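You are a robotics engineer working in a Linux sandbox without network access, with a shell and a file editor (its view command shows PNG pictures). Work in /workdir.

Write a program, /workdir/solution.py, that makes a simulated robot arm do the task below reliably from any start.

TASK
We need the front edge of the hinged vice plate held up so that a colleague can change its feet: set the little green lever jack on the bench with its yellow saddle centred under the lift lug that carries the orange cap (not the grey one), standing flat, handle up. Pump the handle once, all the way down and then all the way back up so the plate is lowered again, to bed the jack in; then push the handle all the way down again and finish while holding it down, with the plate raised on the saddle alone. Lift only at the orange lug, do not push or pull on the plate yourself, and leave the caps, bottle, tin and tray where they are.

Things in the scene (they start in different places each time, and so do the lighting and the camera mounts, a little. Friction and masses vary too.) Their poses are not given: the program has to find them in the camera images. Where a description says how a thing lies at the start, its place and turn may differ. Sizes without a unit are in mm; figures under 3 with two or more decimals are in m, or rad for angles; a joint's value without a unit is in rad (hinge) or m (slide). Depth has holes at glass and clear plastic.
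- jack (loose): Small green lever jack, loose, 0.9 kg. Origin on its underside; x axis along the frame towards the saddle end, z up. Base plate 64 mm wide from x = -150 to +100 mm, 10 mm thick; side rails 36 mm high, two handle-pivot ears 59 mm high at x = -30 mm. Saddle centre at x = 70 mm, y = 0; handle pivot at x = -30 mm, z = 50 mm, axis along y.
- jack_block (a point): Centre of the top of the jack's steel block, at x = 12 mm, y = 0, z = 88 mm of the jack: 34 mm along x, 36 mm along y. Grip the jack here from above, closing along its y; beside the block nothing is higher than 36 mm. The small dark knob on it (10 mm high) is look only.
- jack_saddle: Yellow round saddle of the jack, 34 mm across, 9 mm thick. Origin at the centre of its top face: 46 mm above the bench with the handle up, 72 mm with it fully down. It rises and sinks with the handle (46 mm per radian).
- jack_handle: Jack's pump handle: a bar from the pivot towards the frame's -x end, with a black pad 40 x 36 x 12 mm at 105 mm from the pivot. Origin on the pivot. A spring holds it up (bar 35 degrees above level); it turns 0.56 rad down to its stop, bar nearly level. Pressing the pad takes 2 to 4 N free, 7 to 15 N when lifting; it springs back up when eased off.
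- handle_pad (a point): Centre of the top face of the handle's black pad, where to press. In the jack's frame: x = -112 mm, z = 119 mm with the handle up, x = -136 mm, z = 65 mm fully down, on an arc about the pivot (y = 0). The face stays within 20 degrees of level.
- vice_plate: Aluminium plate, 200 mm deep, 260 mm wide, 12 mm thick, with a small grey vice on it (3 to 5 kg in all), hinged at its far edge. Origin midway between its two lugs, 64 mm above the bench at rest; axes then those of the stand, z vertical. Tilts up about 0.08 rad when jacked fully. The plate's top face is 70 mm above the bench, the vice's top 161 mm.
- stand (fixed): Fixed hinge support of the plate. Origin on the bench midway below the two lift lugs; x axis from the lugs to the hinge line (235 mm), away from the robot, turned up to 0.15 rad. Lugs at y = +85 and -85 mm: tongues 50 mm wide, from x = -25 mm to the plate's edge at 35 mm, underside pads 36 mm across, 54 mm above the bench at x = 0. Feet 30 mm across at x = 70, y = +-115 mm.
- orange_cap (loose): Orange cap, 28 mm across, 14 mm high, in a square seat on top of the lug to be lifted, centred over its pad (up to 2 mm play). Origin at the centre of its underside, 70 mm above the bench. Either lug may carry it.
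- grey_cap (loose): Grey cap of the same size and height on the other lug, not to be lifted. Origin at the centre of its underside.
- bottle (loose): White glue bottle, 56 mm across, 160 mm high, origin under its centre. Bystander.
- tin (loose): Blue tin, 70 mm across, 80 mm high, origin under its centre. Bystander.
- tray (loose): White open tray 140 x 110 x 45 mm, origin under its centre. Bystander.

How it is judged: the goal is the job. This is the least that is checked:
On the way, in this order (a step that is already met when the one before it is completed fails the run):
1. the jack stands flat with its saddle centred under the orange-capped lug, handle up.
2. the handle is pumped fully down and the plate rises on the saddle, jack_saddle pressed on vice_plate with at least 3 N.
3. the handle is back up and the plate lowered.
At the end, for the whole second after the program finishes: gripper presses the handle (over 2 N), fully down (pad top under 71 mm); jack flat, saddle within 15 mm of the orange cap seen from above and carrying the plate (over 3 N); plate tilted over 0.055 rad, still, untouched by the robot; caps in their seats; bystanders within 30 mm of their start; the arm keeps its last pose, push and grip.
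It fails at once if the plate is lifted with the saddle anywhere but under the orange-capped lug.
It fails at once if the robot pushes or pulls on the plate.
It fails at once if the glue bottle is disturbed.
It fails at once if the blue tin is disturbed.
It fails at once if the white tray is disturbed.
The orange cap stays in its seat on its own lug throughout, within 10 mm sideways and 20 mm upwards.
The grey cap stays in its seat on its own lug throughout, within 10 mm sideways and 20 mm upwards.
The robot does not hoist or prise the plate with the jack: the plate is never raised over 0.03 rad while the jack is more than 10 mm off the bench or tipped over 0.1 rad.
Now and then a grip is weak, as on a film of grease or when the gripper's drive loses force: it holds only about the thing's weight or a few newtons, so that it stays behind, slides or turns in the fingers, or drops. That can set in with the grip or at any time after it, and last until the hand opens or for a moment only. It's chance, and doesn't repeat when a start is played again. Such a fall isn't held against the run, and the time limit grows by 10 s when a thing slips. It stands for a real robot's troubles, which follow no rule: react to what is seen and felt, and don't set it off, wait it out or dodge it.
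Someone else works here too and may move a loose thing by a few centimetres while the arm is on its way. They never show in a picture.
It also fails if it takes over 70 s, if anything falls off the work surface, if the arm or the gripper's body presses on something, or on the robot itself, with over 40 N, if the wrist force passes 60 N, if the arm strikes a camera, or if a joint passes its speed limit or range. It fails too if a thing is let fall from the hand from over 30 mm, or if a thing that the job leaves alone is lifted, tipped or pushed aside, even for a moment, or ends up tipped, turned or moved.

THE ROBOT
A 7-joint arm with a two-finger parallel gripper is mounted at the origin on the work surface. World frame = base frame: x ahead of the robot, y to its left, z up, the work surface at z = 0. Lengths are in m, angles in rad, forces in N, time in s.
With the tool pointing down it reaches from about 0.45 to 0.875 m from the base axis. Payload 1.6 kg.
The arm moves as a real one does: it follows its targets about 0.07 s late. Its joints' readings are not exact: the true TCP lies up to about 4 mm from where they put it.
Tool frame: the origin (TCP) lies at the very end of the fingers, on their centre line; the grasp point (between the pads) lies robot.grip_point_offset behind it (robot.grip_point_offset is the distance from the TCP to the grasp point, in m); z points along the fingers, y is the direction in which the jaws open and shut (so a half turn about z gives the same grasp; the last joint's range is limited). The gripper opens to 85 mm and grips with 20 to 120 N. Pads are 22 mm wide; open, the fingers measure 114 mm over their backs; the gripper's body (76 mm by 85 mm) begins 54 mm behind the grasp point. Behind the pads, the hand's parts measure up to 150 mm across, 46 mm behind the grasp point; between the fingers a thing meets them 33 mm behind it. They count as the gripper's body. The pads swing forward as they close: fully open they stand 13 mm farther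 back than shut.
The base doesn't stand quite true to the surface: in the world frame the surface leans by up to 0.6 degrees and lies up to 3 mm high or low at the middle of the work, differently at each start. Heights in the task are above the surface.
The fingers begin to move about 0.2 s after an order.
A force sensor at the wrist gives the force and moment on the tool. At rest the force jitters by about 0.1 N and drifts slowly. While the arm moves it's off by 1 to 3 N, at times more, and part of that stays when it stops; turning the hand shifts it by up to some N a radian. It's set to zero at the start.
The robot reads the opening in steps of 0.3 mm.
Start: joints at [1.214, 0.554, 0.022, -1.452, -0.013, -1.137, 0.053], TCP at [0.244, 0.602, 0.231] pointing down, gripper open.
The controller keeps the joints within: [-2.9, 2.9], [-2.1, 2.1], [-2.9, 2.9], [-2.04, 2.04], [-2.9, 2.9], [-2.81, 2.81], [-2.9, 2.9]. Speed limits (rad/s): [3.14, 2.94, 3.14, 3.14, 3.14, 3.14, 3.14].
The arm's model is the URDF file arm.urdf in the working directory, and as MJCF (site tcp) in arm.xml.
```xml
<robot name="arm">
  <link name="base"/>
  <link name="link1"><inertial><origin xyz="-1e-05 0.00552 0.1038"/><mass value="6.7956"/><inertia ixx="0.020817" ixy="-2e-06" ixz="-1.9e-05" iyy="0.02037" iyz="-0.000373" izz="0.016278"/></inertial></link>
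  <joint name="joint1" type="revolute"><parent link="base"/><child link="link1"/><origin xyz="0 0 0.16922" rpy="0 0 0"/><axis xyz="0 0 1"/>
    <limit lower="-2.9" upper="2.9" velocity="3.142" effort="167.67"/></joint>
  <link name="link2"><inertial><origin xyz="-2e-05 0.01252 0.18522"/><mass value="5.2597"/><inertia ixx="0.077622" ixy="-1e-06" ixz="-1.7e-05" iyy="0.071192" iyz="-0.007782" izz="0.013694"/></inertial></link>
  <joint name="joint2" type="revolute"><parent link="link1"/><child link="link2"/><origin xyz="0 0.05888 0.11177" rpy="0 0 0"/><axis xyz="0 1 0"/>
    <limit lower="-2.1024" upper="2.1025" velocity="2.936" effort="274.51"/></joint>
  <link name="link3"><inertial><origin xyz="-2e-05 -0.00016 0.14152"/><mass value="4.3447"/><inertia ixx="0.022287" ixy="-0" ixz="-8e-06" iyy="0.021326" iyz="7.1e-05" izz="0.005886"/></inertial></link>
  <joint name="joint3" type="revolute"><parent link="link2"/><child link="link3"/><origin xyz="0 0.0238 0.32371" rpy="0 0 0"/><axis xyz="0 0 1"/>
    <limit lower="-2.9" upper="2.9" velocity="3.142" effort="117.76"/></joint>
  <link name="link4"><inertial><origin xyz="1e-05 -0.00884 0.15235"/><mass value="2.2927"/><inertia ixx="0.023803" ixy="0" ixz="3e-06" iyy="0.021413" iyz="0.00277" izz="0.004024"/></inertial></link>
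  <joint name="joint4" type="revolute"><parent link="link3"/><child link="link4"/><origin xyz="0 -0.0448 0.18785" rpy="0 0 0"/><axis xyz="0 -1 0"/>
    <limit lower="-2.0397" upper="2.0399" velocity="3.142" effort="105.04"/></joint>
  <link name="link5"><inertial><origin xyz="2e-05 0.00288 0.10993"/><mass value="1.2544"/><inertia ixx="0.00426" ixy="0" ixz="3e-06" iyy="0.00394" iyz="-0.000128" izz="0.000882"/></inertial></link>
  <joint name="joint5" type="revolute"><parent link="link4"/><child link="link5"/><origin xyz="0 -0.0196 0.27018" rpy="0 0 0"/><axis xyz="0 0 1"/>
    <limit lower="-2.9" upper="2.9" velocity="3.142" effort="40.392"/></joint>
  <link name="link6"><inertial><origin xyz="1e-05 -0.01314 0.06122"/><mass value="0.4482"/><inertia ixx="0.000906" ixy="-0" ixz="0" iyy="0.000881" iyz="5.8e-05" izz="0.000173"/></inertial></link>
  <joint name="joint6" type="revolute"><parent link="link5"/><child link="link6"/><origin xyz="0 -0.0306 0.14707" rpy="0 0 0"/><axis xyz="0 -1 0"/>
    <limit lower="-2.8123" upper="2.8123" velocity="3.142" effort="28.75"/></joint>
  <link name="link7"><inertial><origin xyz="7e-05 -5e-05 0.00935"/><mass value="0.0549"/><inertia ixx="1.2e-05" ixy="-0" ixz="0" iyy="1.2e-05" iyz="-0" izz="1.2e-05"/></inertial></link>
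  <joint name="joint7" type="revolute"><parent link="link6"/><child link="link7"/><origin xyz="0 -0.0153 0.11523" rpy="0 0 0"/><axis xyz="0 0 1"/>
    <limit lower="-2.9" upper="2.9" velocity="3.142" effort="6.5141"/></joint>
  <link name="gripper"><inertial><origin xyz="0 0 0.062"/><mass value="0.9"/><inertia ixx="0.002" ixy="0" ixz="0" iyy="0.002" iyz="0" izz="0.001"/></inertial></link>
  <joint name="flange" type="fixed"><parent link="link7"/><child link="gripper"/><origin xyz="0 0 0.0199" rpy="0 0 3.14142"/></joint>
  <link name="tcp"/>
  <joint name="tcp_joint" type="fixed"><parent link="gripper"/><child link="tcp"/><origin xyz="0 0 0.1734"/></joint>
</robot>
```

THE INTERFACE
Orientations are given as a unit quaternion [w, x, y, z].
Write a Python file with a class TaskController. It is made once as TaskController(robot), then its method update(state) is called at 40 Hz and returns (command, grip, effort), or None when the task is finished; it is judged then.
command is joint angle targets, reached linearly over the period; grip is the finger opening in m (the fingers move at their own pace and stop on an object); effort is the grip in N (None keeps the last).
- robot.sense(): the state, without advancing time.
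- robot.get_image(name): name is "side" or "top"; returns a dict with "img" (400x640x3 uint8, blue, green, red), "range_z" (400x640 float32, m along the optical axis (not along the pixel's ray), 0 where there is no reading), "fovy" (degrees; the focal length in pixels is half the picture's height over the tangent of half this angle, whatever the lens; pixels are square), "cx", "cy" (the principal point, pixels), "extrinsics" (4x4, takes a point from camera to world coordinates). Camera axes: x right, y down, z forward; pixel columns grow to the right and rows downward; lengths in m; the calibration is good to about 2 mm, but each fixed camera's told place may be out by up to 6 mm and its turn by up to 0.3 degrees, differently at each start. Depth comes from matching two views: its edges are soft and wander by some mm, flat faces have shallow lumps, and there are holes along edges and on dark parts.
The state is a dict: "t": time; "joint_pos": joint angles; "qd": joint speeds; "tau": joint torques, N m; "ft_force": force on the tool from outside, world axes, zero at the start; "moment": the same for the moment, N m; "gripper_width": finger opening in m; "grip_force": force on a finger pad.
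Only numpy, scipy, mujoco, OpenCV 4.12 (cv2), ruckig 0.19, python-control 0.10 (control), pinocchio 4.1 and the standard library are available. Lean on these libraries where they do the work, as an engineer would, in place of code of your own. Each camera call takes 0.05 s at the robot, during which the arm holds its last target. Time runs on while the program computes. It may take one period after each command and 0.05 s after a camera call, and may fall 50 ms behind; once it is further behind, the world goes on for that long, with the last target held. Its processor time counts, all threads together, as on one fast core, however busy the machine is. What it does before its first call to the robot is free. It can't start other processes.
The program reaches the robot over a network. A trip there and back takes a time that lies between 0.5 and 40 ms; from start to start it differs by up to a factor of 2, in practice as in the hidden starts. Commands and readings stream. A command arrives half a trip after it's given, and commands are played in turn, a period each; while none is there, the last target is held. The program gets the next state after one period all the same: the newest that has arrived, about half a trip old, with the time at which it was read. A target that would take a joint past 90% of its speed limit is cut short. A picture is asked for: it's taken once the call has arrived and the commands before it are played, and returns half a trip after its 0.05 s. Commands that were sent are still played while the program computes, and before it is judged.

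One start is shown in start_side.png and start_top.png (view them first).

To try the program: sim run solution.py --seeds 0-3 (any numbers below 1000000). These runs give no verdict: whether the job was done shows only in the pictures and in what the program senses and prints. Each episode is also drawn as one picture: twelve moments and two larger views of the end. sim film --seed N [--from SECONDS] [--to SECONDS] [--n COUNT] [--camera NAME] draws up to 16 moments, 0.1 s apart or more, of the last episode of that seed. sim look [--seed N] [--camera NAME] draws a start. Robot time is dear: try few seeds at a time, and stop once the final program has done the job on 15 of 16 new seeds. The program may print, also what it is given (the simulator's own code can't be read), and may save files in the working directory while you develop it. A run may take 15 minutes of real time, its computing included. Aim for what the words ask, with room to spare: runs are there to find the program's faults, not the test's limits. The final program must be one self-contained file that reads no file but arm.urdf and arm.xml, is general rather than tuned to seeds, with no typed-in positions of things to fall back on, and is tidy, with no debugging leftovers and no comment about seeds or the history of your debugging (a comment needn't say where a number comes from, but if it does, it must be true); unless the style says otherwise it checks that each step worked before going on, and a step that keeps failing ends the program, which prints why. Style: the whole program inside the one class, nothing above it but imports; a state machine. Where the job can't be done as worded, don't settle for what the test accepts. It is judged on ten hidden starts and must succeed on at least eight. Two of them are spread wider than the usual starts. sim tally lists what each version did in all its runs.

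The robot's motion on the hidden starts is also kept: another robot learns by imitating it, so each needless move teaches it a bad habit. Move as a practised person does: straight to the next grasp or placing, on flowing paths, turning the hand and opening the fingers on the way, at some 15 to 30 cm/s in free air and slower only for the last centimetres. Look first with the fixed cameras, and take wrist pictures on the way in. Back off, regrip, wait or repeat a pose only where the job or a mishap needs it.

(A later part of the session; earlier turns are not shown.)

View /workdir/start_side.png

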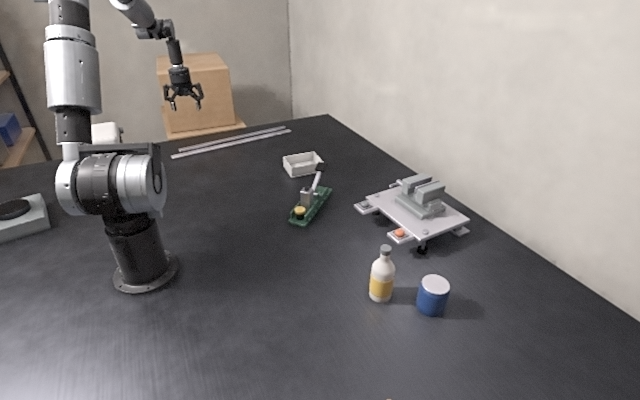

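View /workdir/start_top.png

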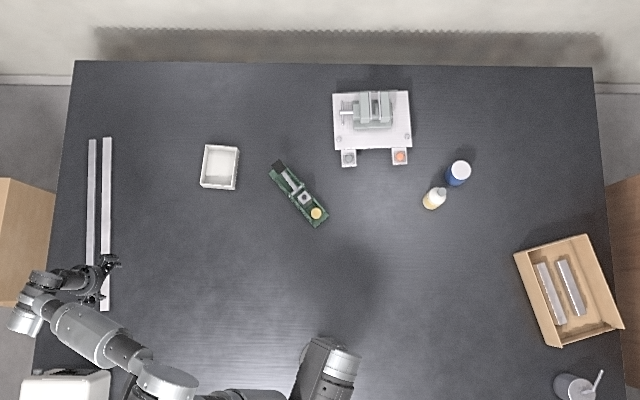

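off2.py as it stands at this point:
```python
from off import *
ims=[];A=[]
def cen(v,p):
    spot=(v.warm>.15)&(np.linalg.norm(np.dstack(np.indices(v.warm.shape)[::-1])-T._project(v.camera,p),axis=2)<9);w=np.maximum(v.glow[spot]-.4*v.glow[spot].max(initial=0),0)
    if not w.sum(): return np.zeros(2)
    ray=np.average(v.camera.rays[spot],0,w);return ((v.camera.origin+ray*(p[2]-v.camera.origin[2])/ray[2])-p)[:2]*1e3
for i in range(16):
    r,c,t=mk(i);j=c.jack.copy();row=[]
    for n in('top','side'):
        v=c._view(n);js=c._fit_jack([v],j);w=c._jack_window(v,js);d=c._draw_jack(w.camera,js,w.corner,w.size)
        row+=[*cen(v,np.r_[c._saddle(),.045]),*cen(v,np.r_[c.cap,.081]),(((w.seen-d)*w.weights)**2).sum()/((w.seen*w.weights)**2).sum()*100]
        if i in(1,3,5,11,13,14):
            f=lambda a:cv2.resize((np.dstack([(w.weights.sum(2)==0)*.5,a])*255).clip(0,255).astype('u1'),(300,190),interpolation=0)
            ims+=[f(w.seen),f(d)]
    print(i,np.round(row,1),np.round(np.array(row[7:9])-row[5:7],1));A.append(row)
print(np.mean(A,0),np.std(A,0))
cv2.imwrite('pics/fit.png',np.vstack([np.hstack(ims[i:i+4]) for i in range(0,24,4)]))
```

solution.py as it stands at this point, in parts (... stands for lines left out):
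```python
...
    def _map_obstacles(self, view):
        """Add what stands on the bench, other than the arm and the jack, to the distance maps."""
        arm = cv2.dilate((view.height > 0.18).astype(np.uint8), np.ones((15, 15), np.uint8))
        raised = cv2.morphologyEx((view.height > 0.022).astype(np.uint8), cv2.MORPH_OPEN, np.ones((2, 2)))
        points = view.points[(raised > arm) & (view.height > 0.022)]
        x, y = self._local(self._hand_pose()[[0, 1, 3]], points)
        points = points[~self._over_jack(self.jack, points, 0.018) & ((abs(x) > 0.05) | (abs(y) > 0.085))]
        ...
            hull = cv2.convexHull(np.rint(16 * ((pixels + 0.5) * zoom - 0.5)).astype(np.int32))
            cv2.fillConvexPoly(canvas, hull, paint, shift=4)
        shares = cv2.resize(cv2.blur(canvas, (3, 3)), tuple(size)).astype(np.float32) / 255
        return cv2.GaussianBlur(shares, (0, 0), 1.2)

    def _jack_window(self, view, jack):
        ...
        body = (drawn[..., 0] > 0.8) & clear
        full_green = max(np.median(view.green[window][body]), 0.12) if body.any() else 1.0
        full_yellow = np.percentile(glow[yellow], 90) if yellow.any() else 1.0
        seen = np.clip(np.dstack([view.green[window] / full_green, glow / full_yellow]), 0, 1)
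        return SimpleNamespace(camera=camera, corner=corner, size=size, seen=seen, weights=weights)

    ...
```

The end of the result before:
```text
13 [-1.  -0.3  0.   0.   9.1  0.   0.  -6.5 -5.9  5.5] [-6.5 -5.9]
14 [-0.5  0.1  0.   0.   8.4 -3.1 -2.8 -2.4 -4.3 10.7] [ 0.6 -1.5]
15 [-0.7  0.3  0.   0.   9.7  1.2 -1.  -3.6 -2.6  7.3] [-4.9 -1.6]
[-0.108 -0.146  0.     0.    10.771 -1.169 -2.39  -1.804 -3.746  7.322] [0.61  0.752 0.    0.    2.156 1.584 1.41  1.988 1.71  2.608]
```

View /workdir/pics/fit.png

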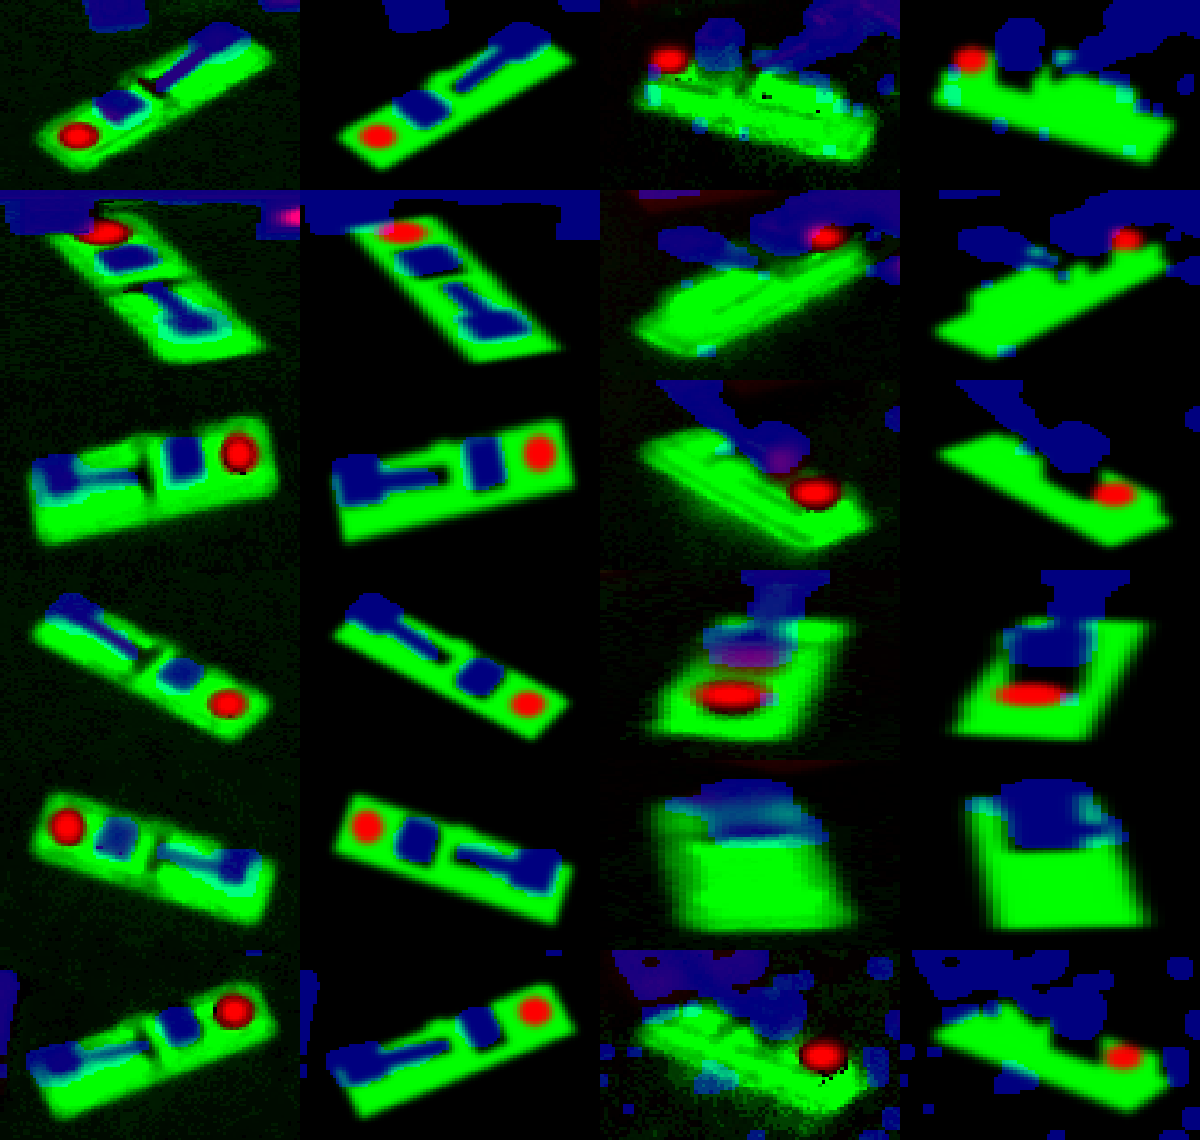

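```bash
cd /workdir; python - <<'E'
s=open('solution.py').read()
s=s.replace("seen = np.clip(np.dstack([view.green[window] / full_green, glow / full_yellow]), 0, 1)","seen = np.clip(1.25 * np.dstack([view.green[window] / full_green, glow / full_yellow]) - 0.25, 0, 1)")
s=s.replace("(0, 0), 1.2)","(0, 0), 1.5)").replace("view.height > 0.022","view.height > 0.015")
open('solution.py','w').write(s)
E
python off2.py | tail -17
cat > devtail.py <<'E'

import pickle as _p, time as _t
_Base=TaskController
class _Rob:
    def __init__(s,r,o): s.r=r;s.o=o
    def get_image(s,n):
        d=s.r.get_image(n);s.o.shots.append((s.o.now,s.o.state.__name__,n,d,s.o.sensed['joint_pos']));return d
class TaskController(_Base):
    def __init__(s,r):
        s.shots=[];s.log=[];super().__init__(_Rob(r,s))
    def _look_for_jack(s,*a,**k):
        ok=super()._look_for_jack(*a,**k)
        print('%.2f look'%s.now,s.state.__name__,ok,'jack-hand',np.round(np.r_[s.jack[:2]-s.pose[:2],np.tan(s.jack[2]-s.pose[3])]*1e3,1),'cap-saddle',np.round((s.cap-s._saddle())*1e3,1));return ok
    def _plate_tilt(s):
        t=super()._plate_tilt();print('%.2f tilt %.3f F %.1f lift %.1f stop %s'%(s.now,t,s._load()[2],s.lifting_force,s.stop_angle and round(s.stop_angle,3)));return t
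    def update(s,st):
        n=s.state.__name__;o=super().update(st)
        if s.pose is not None: s.log.append(dict(st,state=n,pose=s.pose.copy(),hand=s._hand_pose(),cmd=s.joints.copy(),opening=s.opening))
        if o is None or (st['t']>66 and not hasattr(s,'saved')):
            s.saved=1;f='data/r_%d.pkl'%int(abs(s.cap[1])*1e12);_p.dump(dict(log=s.log,shots=s.shots),open(f,'wb'));print(f)
        return o
E
cat > go.sh <<'E'
cat solution.py devtail.py $2 > dev.py; sim run dev.py --seeds $1 > o.txt; grep -v 'data/r_\|printed:' o.txt
python - <<'P'
import re,os
for b in re.split(r'(?m)^seed ',open('o.txt').read())[1:]:
    f=re.search(r'data/r_\d+\.pkl',b)
    if f: os.rename(f[0],'data/r%s.pkl'%b.split(':')[0])
P
E
cat > tr.py <<'E'
import pickle,sys,numpy as np
np.set_printoptions(precision=1,suppress=True,linewidth=190,floatmode='fixed')
L=pickle.load(open(f'data/r{sys.argv[1]}.pkl','rb'))['log'];a,b,k=float(sys.argv[2]),float(sys.argv[3]),int(sys.argv[4])
for l in L[::k]:
    if a<=l['t']<=b: print('%.2f'%l['t'],l['state'][1:7].ljust(6),l['pose'][:3]*1e3,(l['hand']-l['pose'])[:3]*1e3,'F',l['ft_force'],'M',l['moment']*10,'w %.1f g %.0f'%(l['gripper_width']*1e3,l['grip_force']))
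E
time bash go.sh 0; python tr.py 0 2.4 30 3
```

```text
0 [ 0.2 -0.1  0.   0.   6.9 -2.1 -3.6 -0.1  0.4  3.7] [1.9 4.1]
1 [-0.1 -0.3  0.   0.   7.3 -1.6 -3.1 -1.7 -5.5  7.7] [-0.1 -2.5]
2 [-1.   0.1  0.   0.  10.5 -3.  -4.7  0.7 -3.9  3.7] [3.7 0.8]
3 [-2.9 -3.4 -0.   0.  11.5  0.9 -1.4 -3.  -3.   3.9] [-3.9 -1.6]
4 [ 0.4 -0.5  0.   0.  10.1 -0.7 -3.5  1.  -4.   4.1] [ 1.7 -0.5]
5 [ 0.3  0.1  0.   0.   9.2  0.8 -1.5  1.1 -3.4  9.6] [ 0.3 -1.8]
6 [ 0.1 -0.5  0.   0.   5.9 -0.5 -1.8 -1.8 -3.9  7.1] [-1.3 -2.1]
7 [-0.9  0.2  0.   0.   7.3 -2.6 -2.9 -2.2 -4.8  3.3] [ 0.5 -2. ]
8 [-0.3 -0.7  0.   0.  10.  -0.6 -3.4 -2.5 -4.9  4. ] [-1.9 -1.5]
9 [ 0.   0.  -0.   0.   8.5 -1.2 -5.3  0.6 -6.   3.7] [ 1.9 -0.7]
10 [-0.4  0.2  0.   0.   7.3 -0.2 -3.5  1.7 -3.5  7.5] [ 1.9 -0.1]
11 [-0.5 -0.1  0.   0.   6.  -1.9 -4.2 -2.9 -7.4  3.4] [-1.1 -3.2]
12 [-0.1  0.3  0.   0.   5.7 -4.9 -4.7 -2.2 -4.1  7.5] [2.7 0.6]
13 [-0.7 -0.5  0.   0.   6.5  0.   0.  -6.5 -7.5  3.3] [-6.5 -7.5]
14 [-0.1  0.   0.   0.   5.6 -2.5 -2.7 -2.2 -4.1  7.4] [ 0.2 -1.4]
15 [-0.9  0.2  0.   0.   6.5  1.6 -2.9 -3.  -4.4  5.3] [-4.7 -1.5]
[-0.441 -0.314  0.     0.     7.811 -1.147 -3.069 -1.431 -4.368  5.326] [0.78  0.843 0.    0.    1.846 1.614 1.333 2.067 1.772 2.027]
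seed 0: ran (17.43 s)
  peaks (forces smoothed over 0.04 s; joint_speed as a share of its limit): {'wrist_N': 23.98, 'joint_speed': 0.18}
    2.58 look _approach True jack-hand [-0.2  0.2  2.2] cap-saddle [  75.1 -359.6]
    6.56 look _set_down True jack-hand [-1.3 -1.2 12.3] cap-saddle [ 60.2 -10.2]
    9.28 look _reach_pad True jack-hand [122.3 -23.2   3.9] cap-saddle [ 0. -0.]
    12.14 tilt 0.089 F 21.1 lift 12.2 stop 0.15
    13.43 tilt 0.008 F 0.6 lift 12.2 stop 0.15
    16.03 tilt 0.085 F 21.6 lift 12.6 stop 0.151
    Done: the jack is bedded in and holds the plate up at the orange lug.
seed 0 drawn, picture: /workdir/pics/film_17_0.png
1 run
2.40 approa [564.6 228.6 138.5] [-3.7  1.2 11.3] F [ 2.4 -3.9 -0.8] M [-1.5 -1.0 -0.4] w 72.0 g 0
2.48 approa [564.9 228.3 135.8] [-0.6 -2.0  6.7] F [ 1.8 -3.4 -0.4] M [-1.5 -0.9 -0.3] w 72.0 g 0
2.55 approa [564.9 228.3 135.0] [ 0.5 -1.6  2.4] F [ 2.0 -3.3 -0.5] M [-1.2 -0.8 -0.3] w 72.0 g 0
2.78 descen [564.9 228.3 134.4] [ 0.5 -0.5  0.8] F [ 2.2 -3.1 -0.3] M [-1.1 -0.7 -0.3] w 72.0 g 0
2.86 descen [564.8 228.3 131.1] [ 0.4 -0.4  4.0] F [ 1.9 -3.3  0.1] M [-1.1 -0.7 -0.4] w 72.0 g 0
2.93 descen [564.8 228.4 123.8] [ 0.6 -0.1 10.6] F [ 2.0 -2.9  0.6] M [-1.1 -0.7 -0.4] w 72.0 g 0
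3.01 descen [564.7 228.5 112.8] [ 1.0  0.3 18.0] F [ 1.0 -4.1  1.1] M [-1.1 -0.7 -0.4] w 72.0 g 0
3.08 descen [564.7 228.5 100.0] [ 0.8  0.7 22.1] F [ 2.7 -1.9  1.6] M [-1.1 -0.7 -0.3] w 72.0 g 0
3.16 descen [564.7 228.5  88.5] [ 0.3  1.0 20.5] F [ 1.4 -3.2 -0.3] M [-1.0 -0.7 -0.3] w 72.0 g 0
3.23 descen [564.7 228.5  78.8] [-0.7  1.0 16.0] F [ 2.5 -3.7 -0.7] M [-1.0 -0.7 -0.4] w 72.0 g 0
3.31 descen [564.7 228.5  70.5] [-1.2  0.9 12.1] F [ 2.7 -4.0 -0.6] M [-1.1 -0.6 -0.3] w 72.0 g 0
3.38 descen [564.7 228.5  63.2] [-1.2  0.8 10.0] F [ 1.7 -3.3 -0.8] M [-1.0 -0.7 -0.4] w 72.0 g 0
3.46 descen [564.7 228.5  57.0] [-0.9  0.9  8.9] F [ 2.0 -3.0  0.1] M [-1.0 -0.6 -0.4] w 72.0 g 0
3.53 descen [564.7 228.5  53.1] [-0.6  0.9  6.6] F [ 2.5 -3.0 -1.0] M [-1.0 -0.7 -0.3] w 72.0 g 0
3.61 grip   [564.7 228.5  52.0] [-0.5  0.9  2.4] F [ 1.8 -2.8 -1.4] M [-1.1 -0.7 -0.4] w 72.0 g 0
3.68 grip   [564.7 228.5  52.0] [-0.7  0.8 -0.6] F [ 1.8 -3.1 -0.4] M [-1.0 -0.6 -0.3] w 72.0 g 0
3.76 grip   [564.7 228.5  52.0] [-0.5  0.4 -0.9] F [ 2.0 -3.1  0.3] M [-1.0 -0.7 -0.3] w 72.0 g 0
3.83 grip   [564.7 228.5  52.0] [-0.3  0.0 -0.8] F [ 1.9 -3.2 -0.1] M [-1.0 -0.7 -0.3] w 70.5 g 0
3.91 grip   [564.7 228.5  52.0] [-0.2 -0.0 -0.5] F [ 2.0 -3.0 -0.1] M [-1.0 -0.6 -0.3] w 60.4 g 0
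3.98 grip   [564.7 228.5  52.0] [-0.2  0.0 -0.3] F [ 1.7 -3.1  0.1] M [-1.0 -0.6 -0.4] w 49.1 g 0
4.06 grip   [564.7 228.5  52.0] [ 0.3  0.4 -0.0] F [ 5.4 -1.3  4.0] M [ 2.1 -4.6 -0.6] w 37.6 g 1
4.13 carry  [564.7 228.5  52.8] [ 0.4  0.2 -0.4] F [ 1.2 -2.5 -1.6] M [-1.3  1.4 -0.6] w 35.0 g 100
4.21 carry  [564.7 228.5  56.0] [ 0.4  0.2 -3.7] F [ 2.3 -2.2 -1.7] M [-0.8 -0.9 -0.6] w 35.0 g 100
4.28 carry  [564.7 227.0  61.6] [-0.1  1.6 -8.8] F [ 2.1 -2.6 -9.8] M [-2.0 -3.8 -0.5] w 35.0 g 100
4.36 carry  [564.9 218.3  64.0] [-1.3  9.5 -8.0] F [  1.3  -3.2 -10.6] M [-2.7 -2.5 -0.4] w 35.0 g 100
4.43 carry  [565.2 203.6  64.0] [-1.0 21.7 -2.5] F [ 1.5 -0.0 -8.2] M [ 2.0 -3.1 -0.7] w 35.0 g 100
4.51 carry  [565.4 187.4  64.0] [-0.5 27.8  0.8] F [ 2.6 -0.7 -8.4] M [ 0.6 -3.4 -0.6] w 35.0 g 100
4.58 carry  [565.7 171.0  64.0] [-0.5 27.8  1.2] F [ 2.4 -2.9 -9.0] M [-1.9 -3.1 -0.3] w 35.0 g 100
4.66 carry  [566.0 154.6  64.0] [-0.8 26.7  0.8] F [ 2.5 -4.0 -9.2] M [-2.5 -2.9 -0.3] w 35.0 g 100
4.73 carry  [566.2 138.2  64.0] [-0.7 26.0  0.7] F [ 2.7 -3.6 -7.8] M [-2.4 -3.2 -0.3] w 35.0 g 100
4.81 carry  [566.5 121.8  64.0] [-0.6 25.7  0.7] F [ 1.8 -3.9 -9.1] M [-2.2 -3.2 -0.3] w 35.0 g 100
4.88 carry  [566.7 105.5  64.0] [-0.6 25.6  0.8] F [ 2.6 -3.9 -8.0] M [-2.0 -3.2 -0.4] w 35.0 g 100
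4.96 carry  [566.9  89.1  64.0] [-0.6 25.5  0.8] F [ 2.3 -2.8 -8.1] M [-2.0 -3.2 -0.4] w 35.0 g 100
5.03 carry  [567.1  72.7  64.0] [-0.6 25.4  0.9] F [ 2.5 -3.1 -9.5] M [-1.9 -3.3 -0.3] w 35.0 g 100
5.11 carry  [567.3  56.3  64.0] [-0.6 25.3  0.9] F [  0.7  -2.8 -10.1] M [-1.9 -3.3 -0.4] w 35.0 g 100
5.18 carry  [567.5  39.9  64.0] [-0.6 25.3  0.9] F [ 1.8 -4.7 -9.6] M [-1.8 -3.3 -0.3] w 35.0 g 100
5.26 carry  [567.7  23.5  64.0] [-0.6 25.2  0.9] F [ 2.4 -3.6 -8.4] M [-1.8 -3.3 -0.3] w 35.0 g 100
5.33 carry  [567.9   7.1  64.0] [-0.7 25.3  0.9] F [ 2.2 -2.7 -9.4] M [-1.6 -3.3 -0.3] w 35.0 g 100
5.41 carry  [568.2  -9.2  64.0] [-0.7 25.3  1.0] F [  1.1  -1.4 -10.3] M [-1.6 -3.3 -0.3] w 35.0 g 100
5.48 carry  [568.5 -25.6  64.0] [-0.8 25.3  1.1] F [ 1.7 -3.6 -8.4] M [-1.5 -3.9 -0.3] w 35.0 g 100
5.56 carry  [568.9 -42.0  64.0] [-1.5 25.1  1.2] F [ 2.0 -2.3 -7.5] M [-1.6 -2.9 -0.3] w 35.0 g 100
5.63 carry  [569.5 -58.4  64.0] [-1.8 25.0  1.5] F [ 0.7 -1.9 -8.6] M [-1.7 -3.2 -0.3] w 35.0 g 100
5.71 carry  [570.3 -74.8  64.0] [-2.0 25.1  1.7] F [ 2.5 -3.9 -7.6] M [-1.5 -3.3 -0.3] w 35.0 g 100
5.78 carry  [571.3 -91.1  64.0] [-2.3 25.1  1.8] F [ 2.4 -4.0 -7.8] M [-1.4 -3.3 -0.3] w 35.0 g 100
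5.86 carry  [ 572.5 -107.4   64.0] [-2.6 25.1  1.8] F [ 1.9 -3.2 -8.8] M [-1.4 -3.3 -0.3] w 35.0 g 100
5.93 carry  [ 573.7 -122.4   64.0] [-2.8 23.8  1.7] F [ 3.4 -2.0 -7.3] M [-1.4 -3.3 -0.3] w 35.0 g 100
6.01 carry  [ 574.7 -133.3   63.3] [-2.5 18.8  2.4] F [ 2.4 -2.1 -7.7] M [-2.1 -3.4 -0.2] w 35.0 g 100
6.08 carry  [ 575.0 -137.0   59.4] [-1.6  8.3  6.1] F [ 2.2 -2.8 -8.6] M [-3.2 -3.5 -0.0] w 35.0 g 100
6.16 carry  [ 575.0 -137.0   55.6] [-1.0 -1.3  8.3] F [ 1.9 -5.7 -7.1] M [-6.3 -4.0  0.4] w 35.0 g 100
6.23 carry  [ 575.0 -137.0   54.6] [-1.1 -2.5  4.8] F [ 0.9 -3.6 -9.0] M [-2.6 -2.9 -0.2] w 35.0 g 100
6.31 set_do [ 575.0 -137.0   54.2] [-1.1 -1.4  1.1] F [ 1.3 -2.5 -9.6] M [-0.9 -3.3 -0.3] w 35.0 g 100
6.38 set_do [ 575.0 -137.0   53.3] [-1.1 -0.7  0.6] F [ 1.9 -2.3 -9.1] M [-1.0 -3.4 -0.3] w 35.0 g 100
6.46 set_do [ 575.0 -137.0   52.4] [-0.6 -0.1  1.4] F [ 2.0 -2.3 -8.7] M [-1.1 -3.6 -0.3] w 35.0 g 100
6.53 set_do [ 575.0 -137.0   51.5] [-0.2  0.0  2.1] F [ 0.2 -2.9  1.3] M [ 0.3 -0.4 -0.3] w 35.0 g 101
6.78 slide_ [ 575.2 -137.1   52.1] [-0.0 -0.0  1.4] F [-2.4 -2.1 11.6] M [5.0 4.4 0.6] w 35.0 g 103
6.85 slide_ [ 577.4 -137.5   54.0] [-2.2  0.4 -0.5] F [-2.6 -2.1 11.3] M [4.9 5.0 0.5] w 35.0 g 103
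6.92 slide_ [ 582.8 -138.4   55.5] [-6.8  1.4 -1.9] F [ 0.5 -2.2 -8.2] M [-0.8 -0.7 -0.2] w 35.0 g 100
7.00 slide_ [ 589.9 -139.6   56.0] [-10.6   3.1  -1.0] F [ 0.6 -1.7 -8.4] M [-0.4 -1.3 -0.4] w 35.0 g 100
7.08 slide_ [ 598.1 -141.0   56.0] [-12.0   4.0   0.4] F [ 1.4 -2.0 -7.7] M [-0.8 -2.8 -0.3] w 35.0 g 100
7.15 slide_ [ 607.0 -142.5   56.0] [-12.7   3.9   0.6] F [ 2.4 -1.4 -7.3] M [-1.2 -3.3 -0.3] w 35.0 g 100
7.22 slide_ [ 615.7 -144.0   56.0] [-13.0   3.7   0.1] F [ 1.9 -2.0 -8.8] M [-1.3 -3.2 -0.3] w 35.0 g 100
7.30 slide_ [ 623.4 -145.3   56.0] [-12.1   3.3  -0.3] F [ 1.8 -2.4 -9.1] M [-1.3 -3.5 -0.3] w 35.0 g 100
7.38 slide_ [ 629.6 -146.3   55.7] [-9.8  2.8 -0.4] F [ 2.7 -2.2 -8.8] M [-1.3 -3.9 -0.3] w 35.0 g 100
7.45 slide_ [ 633.7 -147.0   55.0] [-6.7  2.2 -0.0] F [ 2.2 -1.4 -8.7] M [-1.3 -4.3 -0.3] w 35.0 g 100
7.53 slide_ [ 635.1 -147.2   54.4] [-2.9  1.3  0.2] F [ 2.8 -1.9 -8.7] M [-1.3 -4.6 -0.3] w 35.0 g 100
7.60 slide_ [ 635.1 -147.3   54.3] [-0.2  0.5 -0.4] F [ 3.1 -2.4 -8.9] M [-1.2 -5.2 -0.2] w 35.0 g 100
7.67 releas [ 635.1 -147.3   54.0] [ 0.0  0.3 -0.3] F [ 1.3 -2.2 -4.6] M [-0.1 -2.9 -0.0] w 35.0 g 101
7.75 releas [ 635.1 -147.3   54.0] [ 0.0  0.3 -0.3] F [ 1.3 -2.0 -4.5] M [ 0.3 -3.0 -0.0] w 35.0 g 101
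7.83 releas [ 635.1 -147.3   54.0] [ 0.0  0.3 -0.3] F [ 1.4 -2.0 -4.5] M [ 0.3 -3.1  0.0] w 35.0 g 101
7.90 releas [ 635.1 -147.3   54.0] [-0.0  0.3 -0.4] F [ 2.0 -2.9 -4.1] M [-2.8 -1.6  0.3] w 36.4 g 5
7.97 releas [ 635.1 -147.3   54.1] [ 0.2  0.2 -0.0] F [ 2.4 -2.6  0.4] M [-1.0 -1.2 -0.3] w 46.8 g 0
8.05 reach_ [ 635.1 -147.3   55.4] [ 0.3  0.3 -1.0] F [ 1.9 -2.2 -0.3] M [-0.8 -0.6 -0.3] w 57.2 g 0
8.12 reach_ [ 635.1 -147.3   59.9] [ 0.4  0.2 -5.2] F [ 1.8 -2.3 -0.1] M [-0.8 -0.8 -0.3] w 58.1 g 0
8.20 reach_ [ 635.1 -147.3   68.4] [  0.1   0.4 -12.1] F [ 1.7 -1.9 -0.5] M [-0.7 -0.8 -0.3] w 58.1 g 0
8.28 reach_ [ 635.1 -147.3   80.9] [ -0.9   0.1 -19.4] F [ 2.1 -2.3 -1.1] M [-0.7 -0.6 -0.3] w 58.1 g 0
8.35 reach_ [ 635.1 -147.3   97.3] [ -1.0  -0.3 -25.7] F [ 1.0 -3.6 -0.2] M [-0.8 -0.7 -0.3] w 58.1 g 0
8.43 reach_ [ 634.0 -147.1  117.2] [  0.4  -0.8 -30.8] F [ 1.7 -2.9  0.0] M [-0.8 -0.8 -0.3] w 58.1 g 0
8.50 reach_ [ 625.0 -145.4  134.3] [  9.5  -2.6 -29.3] F [ 2.1 -2.3 -0.5] M [-0.8 -1.0 -0.3] w 58.1 g 0
8.57 reach_ [ 607.9 -142.3  142.7] [ 23.4  -5.5 -17.2] F [ 3.5 -3.0 -0.8] M [-1.0 -1.5 -0.2] w 58.1 g 0
8.65 reach_ [ 589.2 -138.9  145.7] [31.1 -7.3 -3.8] F [ 2.6 -5.4 -0.0] M [-1.0 -1.4 -0.3] w 49.7 g 0
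8.72 reach_ [ 570.2 -135.4  146.4] [33.0 -7.8  3.3] F [ 3.7 -2.3  2.0] M [-0.9 -1.3 -0.3] w 38.4 g 0
8.80 reach_ [ 552.1 -132.1  145.8] [31.6 -7.8  5.3] F [ 2.9 -2.0 -0.6] M [-1.0 -1.5 -0.2] w 27.2 g 0
8.88 reach_ [ 536.7 -129.3  144.3] [27.8 -7.2  5.9] F [ 1.3 -2.4 -1.7] M [-1.0 -1.6 -0.2] w 15.9 g 0
8.95 reach_ [ 524.8 -127.2  141.9] [22.3 -6.3  6.9] F [-0.4 -3.6 -1.3] M [-1.1 -1.8 -0.1] w 4.6 g 0
9.03 reach_ [ 516.6 -125.7  138.3] [16.2 -5.1  8.2] F [ 1.5 -2.8  0.8] M [-1.1 -2.0 -0.1] w 0.0 g 0
9.10 reach_ [ 512.6 -125.0  134.3] [ 9.5 -3.3  9.1] F [ 0.7 -2.7 -0.4] M [-1.1 -2.0 -0.1] w 0.0 g 0
9.18 reach_ [ 511.7 -124.8  131.9] [ 3.7 -1.6  6.9] F [ 1.6 -2.5 -0.9] M [-1.0 -2.3 -0.1] w 0.0 g 0
9.25 reach_ [ 511.7 -124.8  131.5] [ 0.2 -0.7  2.9] F [ 1.5 -2.2 -0.8] M [-1.0 -2.3 -0.1] w 0.0 g 0
9.49 press  [ 511.2 -124.7  131.0] [ 0.3 -0.5  0.2] F [ 1.8 -2.3 -0.7] M [-1.2 -2.6 -0.1] w 0.0 g 0
9.57 press  [ 509.1 -124.3  128.9] [ 2.5 -0.8  2.2] F [ 2.1 -2.4 -0.5] M [-1.2 -2.7 -0.1] w 0.0 g 0
9.64 press  [ 505.6 -123.7  125.2] [ 5.1 -1.2  4.8] F [ 3.0 -3.0 -0.0] M [-1.3 -2.8 -0.1] w 0.0 g 0
9.72 press  [ 502.3 -123.1  121.3] [ 5.6 -1.3  5.9] F [ 1.5 -2.6 -1.0] M [-1.2 -2.8 -0.1] w 0.0 g 0
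9.79 press  [ 499.1 -122.5  117.1] [ 5.0 -1.1  6.3] F [ 1.5 -2.0 -0.6] M [-1.2 -2.6 -0.1] w 0.0 g 0
9.87 press  [ 496.1 -122.0  112.9] [ 5.3 -1.1  7.1] F [ 3.8 -3.0  0.6] M [-2.1 -6.0 -0.0] w -0.0 g 1
9.94 press  [ 493.3 -121.4  108.4] [ 5.4 -1.1  8.0] F [ 3.9 -2.7  0.8] M [-2.6 -6.1  0.1] w -0.0 g 1
10.02 press  [ 490.8 -121.0  103.9] [ 5.0 -1.0  8.3] F [ 4.0 -2.4  0.7] M [-2.4 -6.1  0.1] w -0.0 g 1
10.09 press  [ 488.4 -120.6   99.2] [ 4.5 -0.9  8.3] F [ 6.3 -2.7  6.5] M [-1.6 -7.6 -0.3] w -0.0 g 4
10.17 press  [ 486.3 -120.2   94.4] [ 4.5 -0.9  8.8] F [ 4.9 -1.8 10.6] M [-0.8 -3.2 -0.3] w -0.0 g 6
10.24 press  [ 484.5 -119.8   89.5] [ 4.0 -0.8  9.2] F [ 3.8 -1.8 11.5] M [-0.5 -2.5 -0.3] w -0.0 g 6
10.32 press  [ 482.9 -119.5   84.6] [ 3.5 -0.7  9.3] F [ 4.5 -3.0 11.3] M [-0.2 -2.0 -0.3] w -0.0 g 6
10.39 press  [ 481.7 -119.3   80.3] [ 2.9 -0.6  8.7] F [ 4.5 -2.1 11.2] M [-0.0 -1.7 -0.3] w -0.0 g 6
10.47 press  [ 480.9 -119.2   77.3] [ 2.0 -0.4  6.9] F [ 4.9 -1.8 11.1] M [ 0.0 -1.8 -0.5] w -0.0 g 6
10.54 press  [ 480.5 -119.1   75.3] [ 1.4 -0.3  4.8] F [ 5.2 -2.7 11.3] M [-0.1 -2.1 -0.3] w -0.0 g 6
10.62 press  [ 480.2 -119.1   74.0] [ 1.0 -0.2  3.4] F [ 4.7 -2.9 10.8] M [-0.3 -1.9 -0.3] w -0.0 g 6
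10.69 press  [ 480.0 -119.0   72.9] [ 0.8 -0.1  2.7] F [ 4.8 -2.8 11.4] M [-0.6 -1.7 -0.2] w -0.0 g 5
10.77 press  [ 479.9 -119.0   72.0] [ 0.7 -0.1  2.4] F [ 3.8 -2.8 11.2] M [-0.7 -1.3 -0.1] w -0.0 g 5
10.84 press  [ 479.7 -119.0   71.2] [ 0.7 -0.1  2.4] F [ 3.9 -2.9 10.8] M [-0.8 -1.0 -0.1] w -0.0 g 5
10.92 press  [ 479.6 -118.9   70.3] [ 0.7 -0.1  2.5] F [ 4.2 -2.8 11.1] M [-0.7 -0.9 -0.1] w -0.0 g 6
10.99 press  [ 479.4 -118.9   69.4] [ 0.7 -0.1  2.5] F [ 3.9 -2.7 10.9] M [-0.9 -0.9 -0.1] w -0.0 g 6
11.07 press  [ 479.3 -118.9   68.5] [ 0.7 -0.1  2.6] F [ 4.1 -2.7 10.9] M [-0.8 -0.8 -0.1] w -0.0 g 6
11.14 press  [ 479.2 -118.9   67.6] [ 0.6 -0.1  2.6] F [ 3.4 -2.8 11.2] M [-0.8 -0.7 -0.1] w -0.0 g 6
11.22 press  [ 479.1 -118.9   66.7] [ 0.7 -0.1  2.7] F [ 3.9 -2.4 16.0] M [-0.2  1.0 -0.1] w -0.0 g 8
11.29 hold   [ 479.1 -118.9   66.7] [ 0.7 -0.1  2.3] F [ 3.8 -2.9 21.4] M [ 0.0  3.8 -0.1] w -0.0 g 10
11.37 hold   [ 479.1 -118.9   66.9] [ 0.6 -0.1  1.9] F [ 4.1 -2.7 23.5] M [ 0.3  4.5 -0.1] w -0.0 g 12
11.44 hold   [ 479.1 -118.9   67.1] [ 0.6 -0.1  1.7] F [ 4.0 -2.5 23.0] M [ 0.8  4.5 -0.3] w -0.0 g 11
11.52 hold   [ 479.1 -118.9   67.3] [ 0.6 -0.1  1.6] F [ 4.0 -2.5 23.0] M [ 0.5  4.5 -0.2] w -0.0 g 11
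11.59 hold   [ 479.1 -118.9   67.5] [ 0.6 -0.1  1.4] F [ 4.0 -2.5 23.1] M [ 0.6  4.5 -0.2] w -0.0 g 11
11.67 hold   [ 479.2 -118.9   67.7] [ 0.5 -0.1  1.2] F [ 4.0 -2.6 23.1] M [ 0.6  4.5 -0.2] w -0.0 g 11
11.74 hold   [ 479.2 -118.9   67.9] [ 0.5 -0.1  1.0] F [ 4.0 -2.5 23.0] M [ 0.6  4.5 -0.2] w -0.0 g 11
11.82 hold   [ 479.2 -118.9   68.0] [ 0.5 -0.1  0.8] F [ 4.1 -2.6 22.9] M [ 0.6  4.5 -0.2] w -0.0 g 11
11.89 hold   [ 479.3 -118.9   68.2] [ 0.5 -0.1  0.6] F [ 4.2 -2.6 22.9] M [ 0.6  4.5 -0.1] w -0.0 g 11
11.97 hold   [ 479.3 -118.9   68.4] [ 0.4 -0.1  0.5] F [ 4.0 -2.8 21.9] M [-0.0  4.1 -0.0] w -0.0 g 11
12.04 hold   [ 479.3 -118.9   68.5] [ 0.4 -0.0  0.5] F [ 3.8 -3.2 20.8] M [-0.8  4.0  0.1] w -0.0 g 10
12.12 hold   [ 479.3 -118.9   68.6] [ 0.4 -0.0  0.4] F [ 3.8 -3.3 20.0] M [-1.2  3.6  0.2] w -0.0 g 10
12.28 ease_u [ 479.4 -118.9   69.3] [ 0.3  0.0 -0.1] F [ 3.7 -3.6 19.3] M [-1.6  3.4  0.3] w -0.0 g 10
12.35 ease_u [ 479.9 -119.0   72.3] [-0.2  0.1 -3.1] F [ 4.1 -3.7 18.6] M [-2.3  2.5  0.4] w -0.0 g 9
12.43 ease_u [ 480.9 -119.2   77.2] [-1.2  0.3 -7.4] F [ 4.6 -3.5  9.8] M [-3.0 -3.3  0.3] w -0.0 g 5
12.50 ease_u [ 482.2 -119.4   82.3] [-2.0  0.5 -9.5] F [ 5.1 -3.4  8.8] M [-3.6 -4.5  0.5] w -0.0 g 5
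12.57 ease_u [ 483.7 -119.7   87.3] [-2.5  0.6 -9.4] F [ 4.5 -4.2  8.8] M [-5.4 -2.8  1.0] w -0.0 g 5
12.65 ease_u [ 485.5 -120.0   92.3] [-2.8  0.8 -9.0] F [ 3.8 -5.7  9.3] M [-7.0 -1.5  1.5] w -0.0 g 5
12.72 ease_u [ 487.5 -120.4   97.1] [-3.2  1.1 -8.6] F [ 3.4 -6.7  9.3] M [-8.0 -0.9  1.8] w 0.0 g 5
12.80 ease_u [ 489.7 -120.8  101.8] [-3.5  1.4 -8.4] F [ 2.9 -6.2  8.8] M [-8.1 -0.9  1.8] w 0.0 g 5
12.88 ease_u [ 492.2 -121.2  106.5] [-3.9  1.5 -8.2] F [ 3.0 -6.1  8.7] M [-7.6 -1.0  1.6] w 0.0 g 5
12.95 ease_u [ 494.9 -121.7  110.9] [-4.2  1.7 -8.1] F [ 3.5 -6.4  8.9] M [-7.0 -1.5  1.5] w -0.0 g 5
13.03 ease_u [ 497.8 -122.3  115.3] [-4.6  1.8 -7.9] F [ 3.9 -6.5  7.6] M [-6.6 -1.7  1.4] w -0.0 g 4
13.10 ease_u [ 500.8 -122.8  119.5] [-5.5  2.5 -8.2] F [ 2.6 -2.5 -0.4] M [-2.8 -3.6  0.3] w -0.0 g 1
13.18 ease_u [ 504.1 -123.4  123.5] [-6.0  2.6 -8.0] F [ 2.3 -2.6  0.4] M [-2.0 -3.2  0.1] w -0.0 g 0
13.25 ease_u [ 507.4 -124.0  127.1] [-5.9  2.4 -7.2] F [ 2.0 -1.9  0.1] M [-0.7 -2.3 -0.2] w 0.0 g 0
13.32 ease_u [ 509.1 -124.3  129.0] [-4.2  1.9 -4.7] F [ 2.3 -2.6 -0.7] M [-1.1 -2.5 -0.1] w 0.0 g 0
13.40 ease_u [ 509.4 -124.4  129.3] [-1.2  0.8 -1.8] F [ 2.4 -2.4 -0.6] M [-1.3 -2.7  0.0] w 0.0 g 0
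13.56 press  [ 509.0 -124.3  128.8] [0.4 0.1 0.1] F [ 1.6 -2.2 -0.7] M [-1.2 -2.5 -0.0] w 0.0 g 0
13.63 press  [ 506.9 -123.9  126.6] [ 2.5 -0.3  2.4] F [ 1.6 -2.1 -0.8] M [-1.2 -2.5 -0.0] w 0.0 g 0
13.71 press  [ 503.6 -123.3  122.9] [ 5.1 -1.1  5.5] F [ 1.8 -2.2 -0.4] M [-1.0 -2.8 -0.1] w 0.0 g 0
13.78 press  [ 500.3 -122.7  118.8] [ 5.4 -2.4  6.8] F [ 1.9 -2.9  0.1] M [-1.3 -2.7 -0.0] w 0.0 g 0
13.86 press  [ 497.2 -122.2  114.6] [ 5.0 -2.4  7.2] F [ 2.9 -2.8  0.8] M [-2.1 -4.9  0.0] w 0.0 g 1
13.93 press  [ 494.4 -121.6  110.2] [ 5.1 -2.2  8.0] F [ 2.9 -4.0  1.6] M [-3.3 -4.7  0.3] w -0.0 g 1
14.01 press  [ 491.8 -121.2  105.7] [ 4.7 -1.8  8.4] F [ 2.9 -3.9  2.8] M [-3.6 -3.7  0.5] w -0.0 g 1
14.08 press  [ 489.3 -120.7  101.0] [ 4.1 -1.5  8.3] F [ 2.6 -3.6  3.6] M [-3.9 -2.7  0.6] w -0.0 g 2
14.16 press  [ 487.1 -120.3   96.3] [ 3.9 -1.4  8.6] F [ 3.4 -3.4 11.0] M [-3.6  0.3  0.7] w -0.0 g 6
14.23 press  [ 485.2 -120.0   91.4] [ 3.6 -1.2  9.1] F [ 2.6 -4.0 11.6] M [-3.4  1.6  0.7] w -0.0 g 6
14.31 press  [ 483.5 -119.7   86.5] [ 3.2 -1.1  9.3] F [ 2.5 -3.5 12.3] M [-3.1  1.9  0.6] w -0.0 g 6
14.38 press  [ 482.0 -119.4   81.5] [ 2.7 -0.9  9.4] F [ 2.8 -4.5 12.1] M [-2.7  2.3  0.5] w -0.0 g 6
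14.46 press  [ 480.9 -119.2   77.2] [ 2.0 -0.8  8.7] F [ 2.4 -3.7 11.8] M [-2.4  2.4  0.5] w -0.0 g 6
14.53 press  [ 480.3 -119.1   74.2] [ 1.3 -0.6  6.8] F [ 2.8 -3.2 12.0] M [-2.3  2.2  0.4] w -0.0 g 6
14.61 press  [ 479.9 -119.0   72.2] [ 0.6 -0.5  4.8] F [ 2.7 -3.9 11.6] M [-2.4  1.8  0.4] w -0.0 g 6
14.68 press  [ 479.6 -119.0   70.8] [ 0.3 -0.4  3.4] F [ 2.5 -3.6 11.3] M [-2.6  1.9  0.4] w -0.0 g 6
14.76 press  [ 479.5 -118.9   69.8] [ 0.1 -0.4  2.6] F [ 2.3 -3.8 11.4] M [-2.9  2.2  0.6] w -0.0 g 6
14.83 press  [ 479.4 -118.9   68.9] [ 0.1 -0.4  2.4] F [ 1.9 -3.8 11.1] M [-3.2  2.5  0.7] w -0.0 g 6
14.91 press  [ 479.2 -118.9   68.0] [ 0.1 -0.4  2.4] F [ 1.8 -4.2 11.1] M [-3.2  2.7  0.7] w -0.0 g 6
14.98 press  [ 479.1 -118.9   67.1] [ 0.1 -0.4  2.5] F [ 2.1 -3.9 14.0] M [-2.8  3.7  0.6] w -0.0 g 7
15.06 hold   [ 479.1 -118.9   66.9] [ 0.1 -0.4  2.4] F [ 2.3 -3.2 19.2] M [-1.3  5.8  0.3] w -0.0 g 10
15.13 hold   [ 479.1 -118.9   66.9] [ 0.0 -0.4  2.0] F [ 2.3 -2.8 22.1] M [-0.1  7.1  0.1] w -0.0 g 11
15.21 hold   [ 479.1 -118.9   67.1] [ 0.0 -0.4  1.9] F [ 2.4 -2.8 22.0] M [0.0 7.1 0.0] w -0.0 g 11
15.28 hold   [ 479.1 -118.9   67.2] [ 0.0 -0.4  1.7] F [ 2.4 -2.9 21.9] M [-0.2  7.0  0.1] w -0.0 g 11
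15.36 hold   [ 479.1 -118.9   67.4] [-0.0 -0.4  1.6] F [ 2.4 -2.9 21.9] M [-0.2  7.0  0.1] w -0.0 g 11
15.43 hold   [ 479.2 -118.9   67.5] [-0.0 -0.4  1.5] F [ 2.4 -2.9 21.9] M [-0.2  7.0  0.1] w -0.0 g 11
15.51 hold   [ 479.2 -118.9   67.6] [-0.0 -0.4  1.3] F [ 2.4 -3.0 21.9] M [-0.2  7.0  0.1] w -0.0 g 11
15.58 hold   [ 479.2 -118.9   67.8] [-0.1 -0.4  1.2] F [ 2.4 -2.9 21.9] M [-0.2  7.0  0.1] w -0.0 g 11
15.66 hold   [ 479.2 -118.9   67.9] [-0.1 -0.4  1.0] F [ 2.4 -2.9 21.8] M [-0.2  7.0  0.1] w -0.0 g 11
15.73 hold   [ 479.2 -118.9   68.1] [-0.1 -0.4  0.9] F [ 2.4 -2.9 21.9] M [-0.2  7.0  0.0] w -0.0 g 11
15.81 hold   [ 479.2 -118.9   68.2] [-0.1 -0.4  0.8] F [ 2.4 -3.0 21.9] M [-0.2  7.0  0.1] w -0.0 g 11
15.88 hold   [ 479.3 -118.9   68.3] [-0.1 -0.4  0.6] F [ 2.5 -2.9 21.9] M [-0.2  7.0  0.1] w -0.0 g 11
15.96 hold   [ 479.3 -118.9   68.5] [-0.2 -0.4  0.5] F [ 2.3 -3.0 21.0] M [-0.5  6.9  0.2] w -0.0 g 10
16.03 hold   [ 479.3 -118.9   68.5] [-0.1 -0.4  0.6] F [ 2.2 -3.3 20.2] M [-1.2  6.6  0.3] w -0.0 g 10

real	0m14.950s
user	0m0.055s
sys	0m0.002s
```

View /workdir/pics/film_17_0.png

```bash
cd /workdir; cat > shots.py <<'E'
import pickle,sys,cv2,numpy as np
S=pickle.load(open(f'data/r{sys.argv[1]}.pkl','rb'))['shots'];ims=[]
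for t,s,n,d,q in S[2:14]:
    x,y=(220,80) if n=='top' else (240,110)
    im=cv2.resize(d['img'][y:y+190,x:x+250],None,fx=1.7,fy=1.7);cv2.putText(im,'%.1f %s'%(t,s),(5,18),0,.6,(0,255,255),1);ims.append(im)
while len(ims)%3: ims.append(ims[0]*0)
cv2.imwrite('pics/shots.png',np.vstack([np.hstack(ims[i:i+3]) for i in range(0,len(ims),3)]))
E
python shots.py 0
```

View /workdir/pics/shots.png

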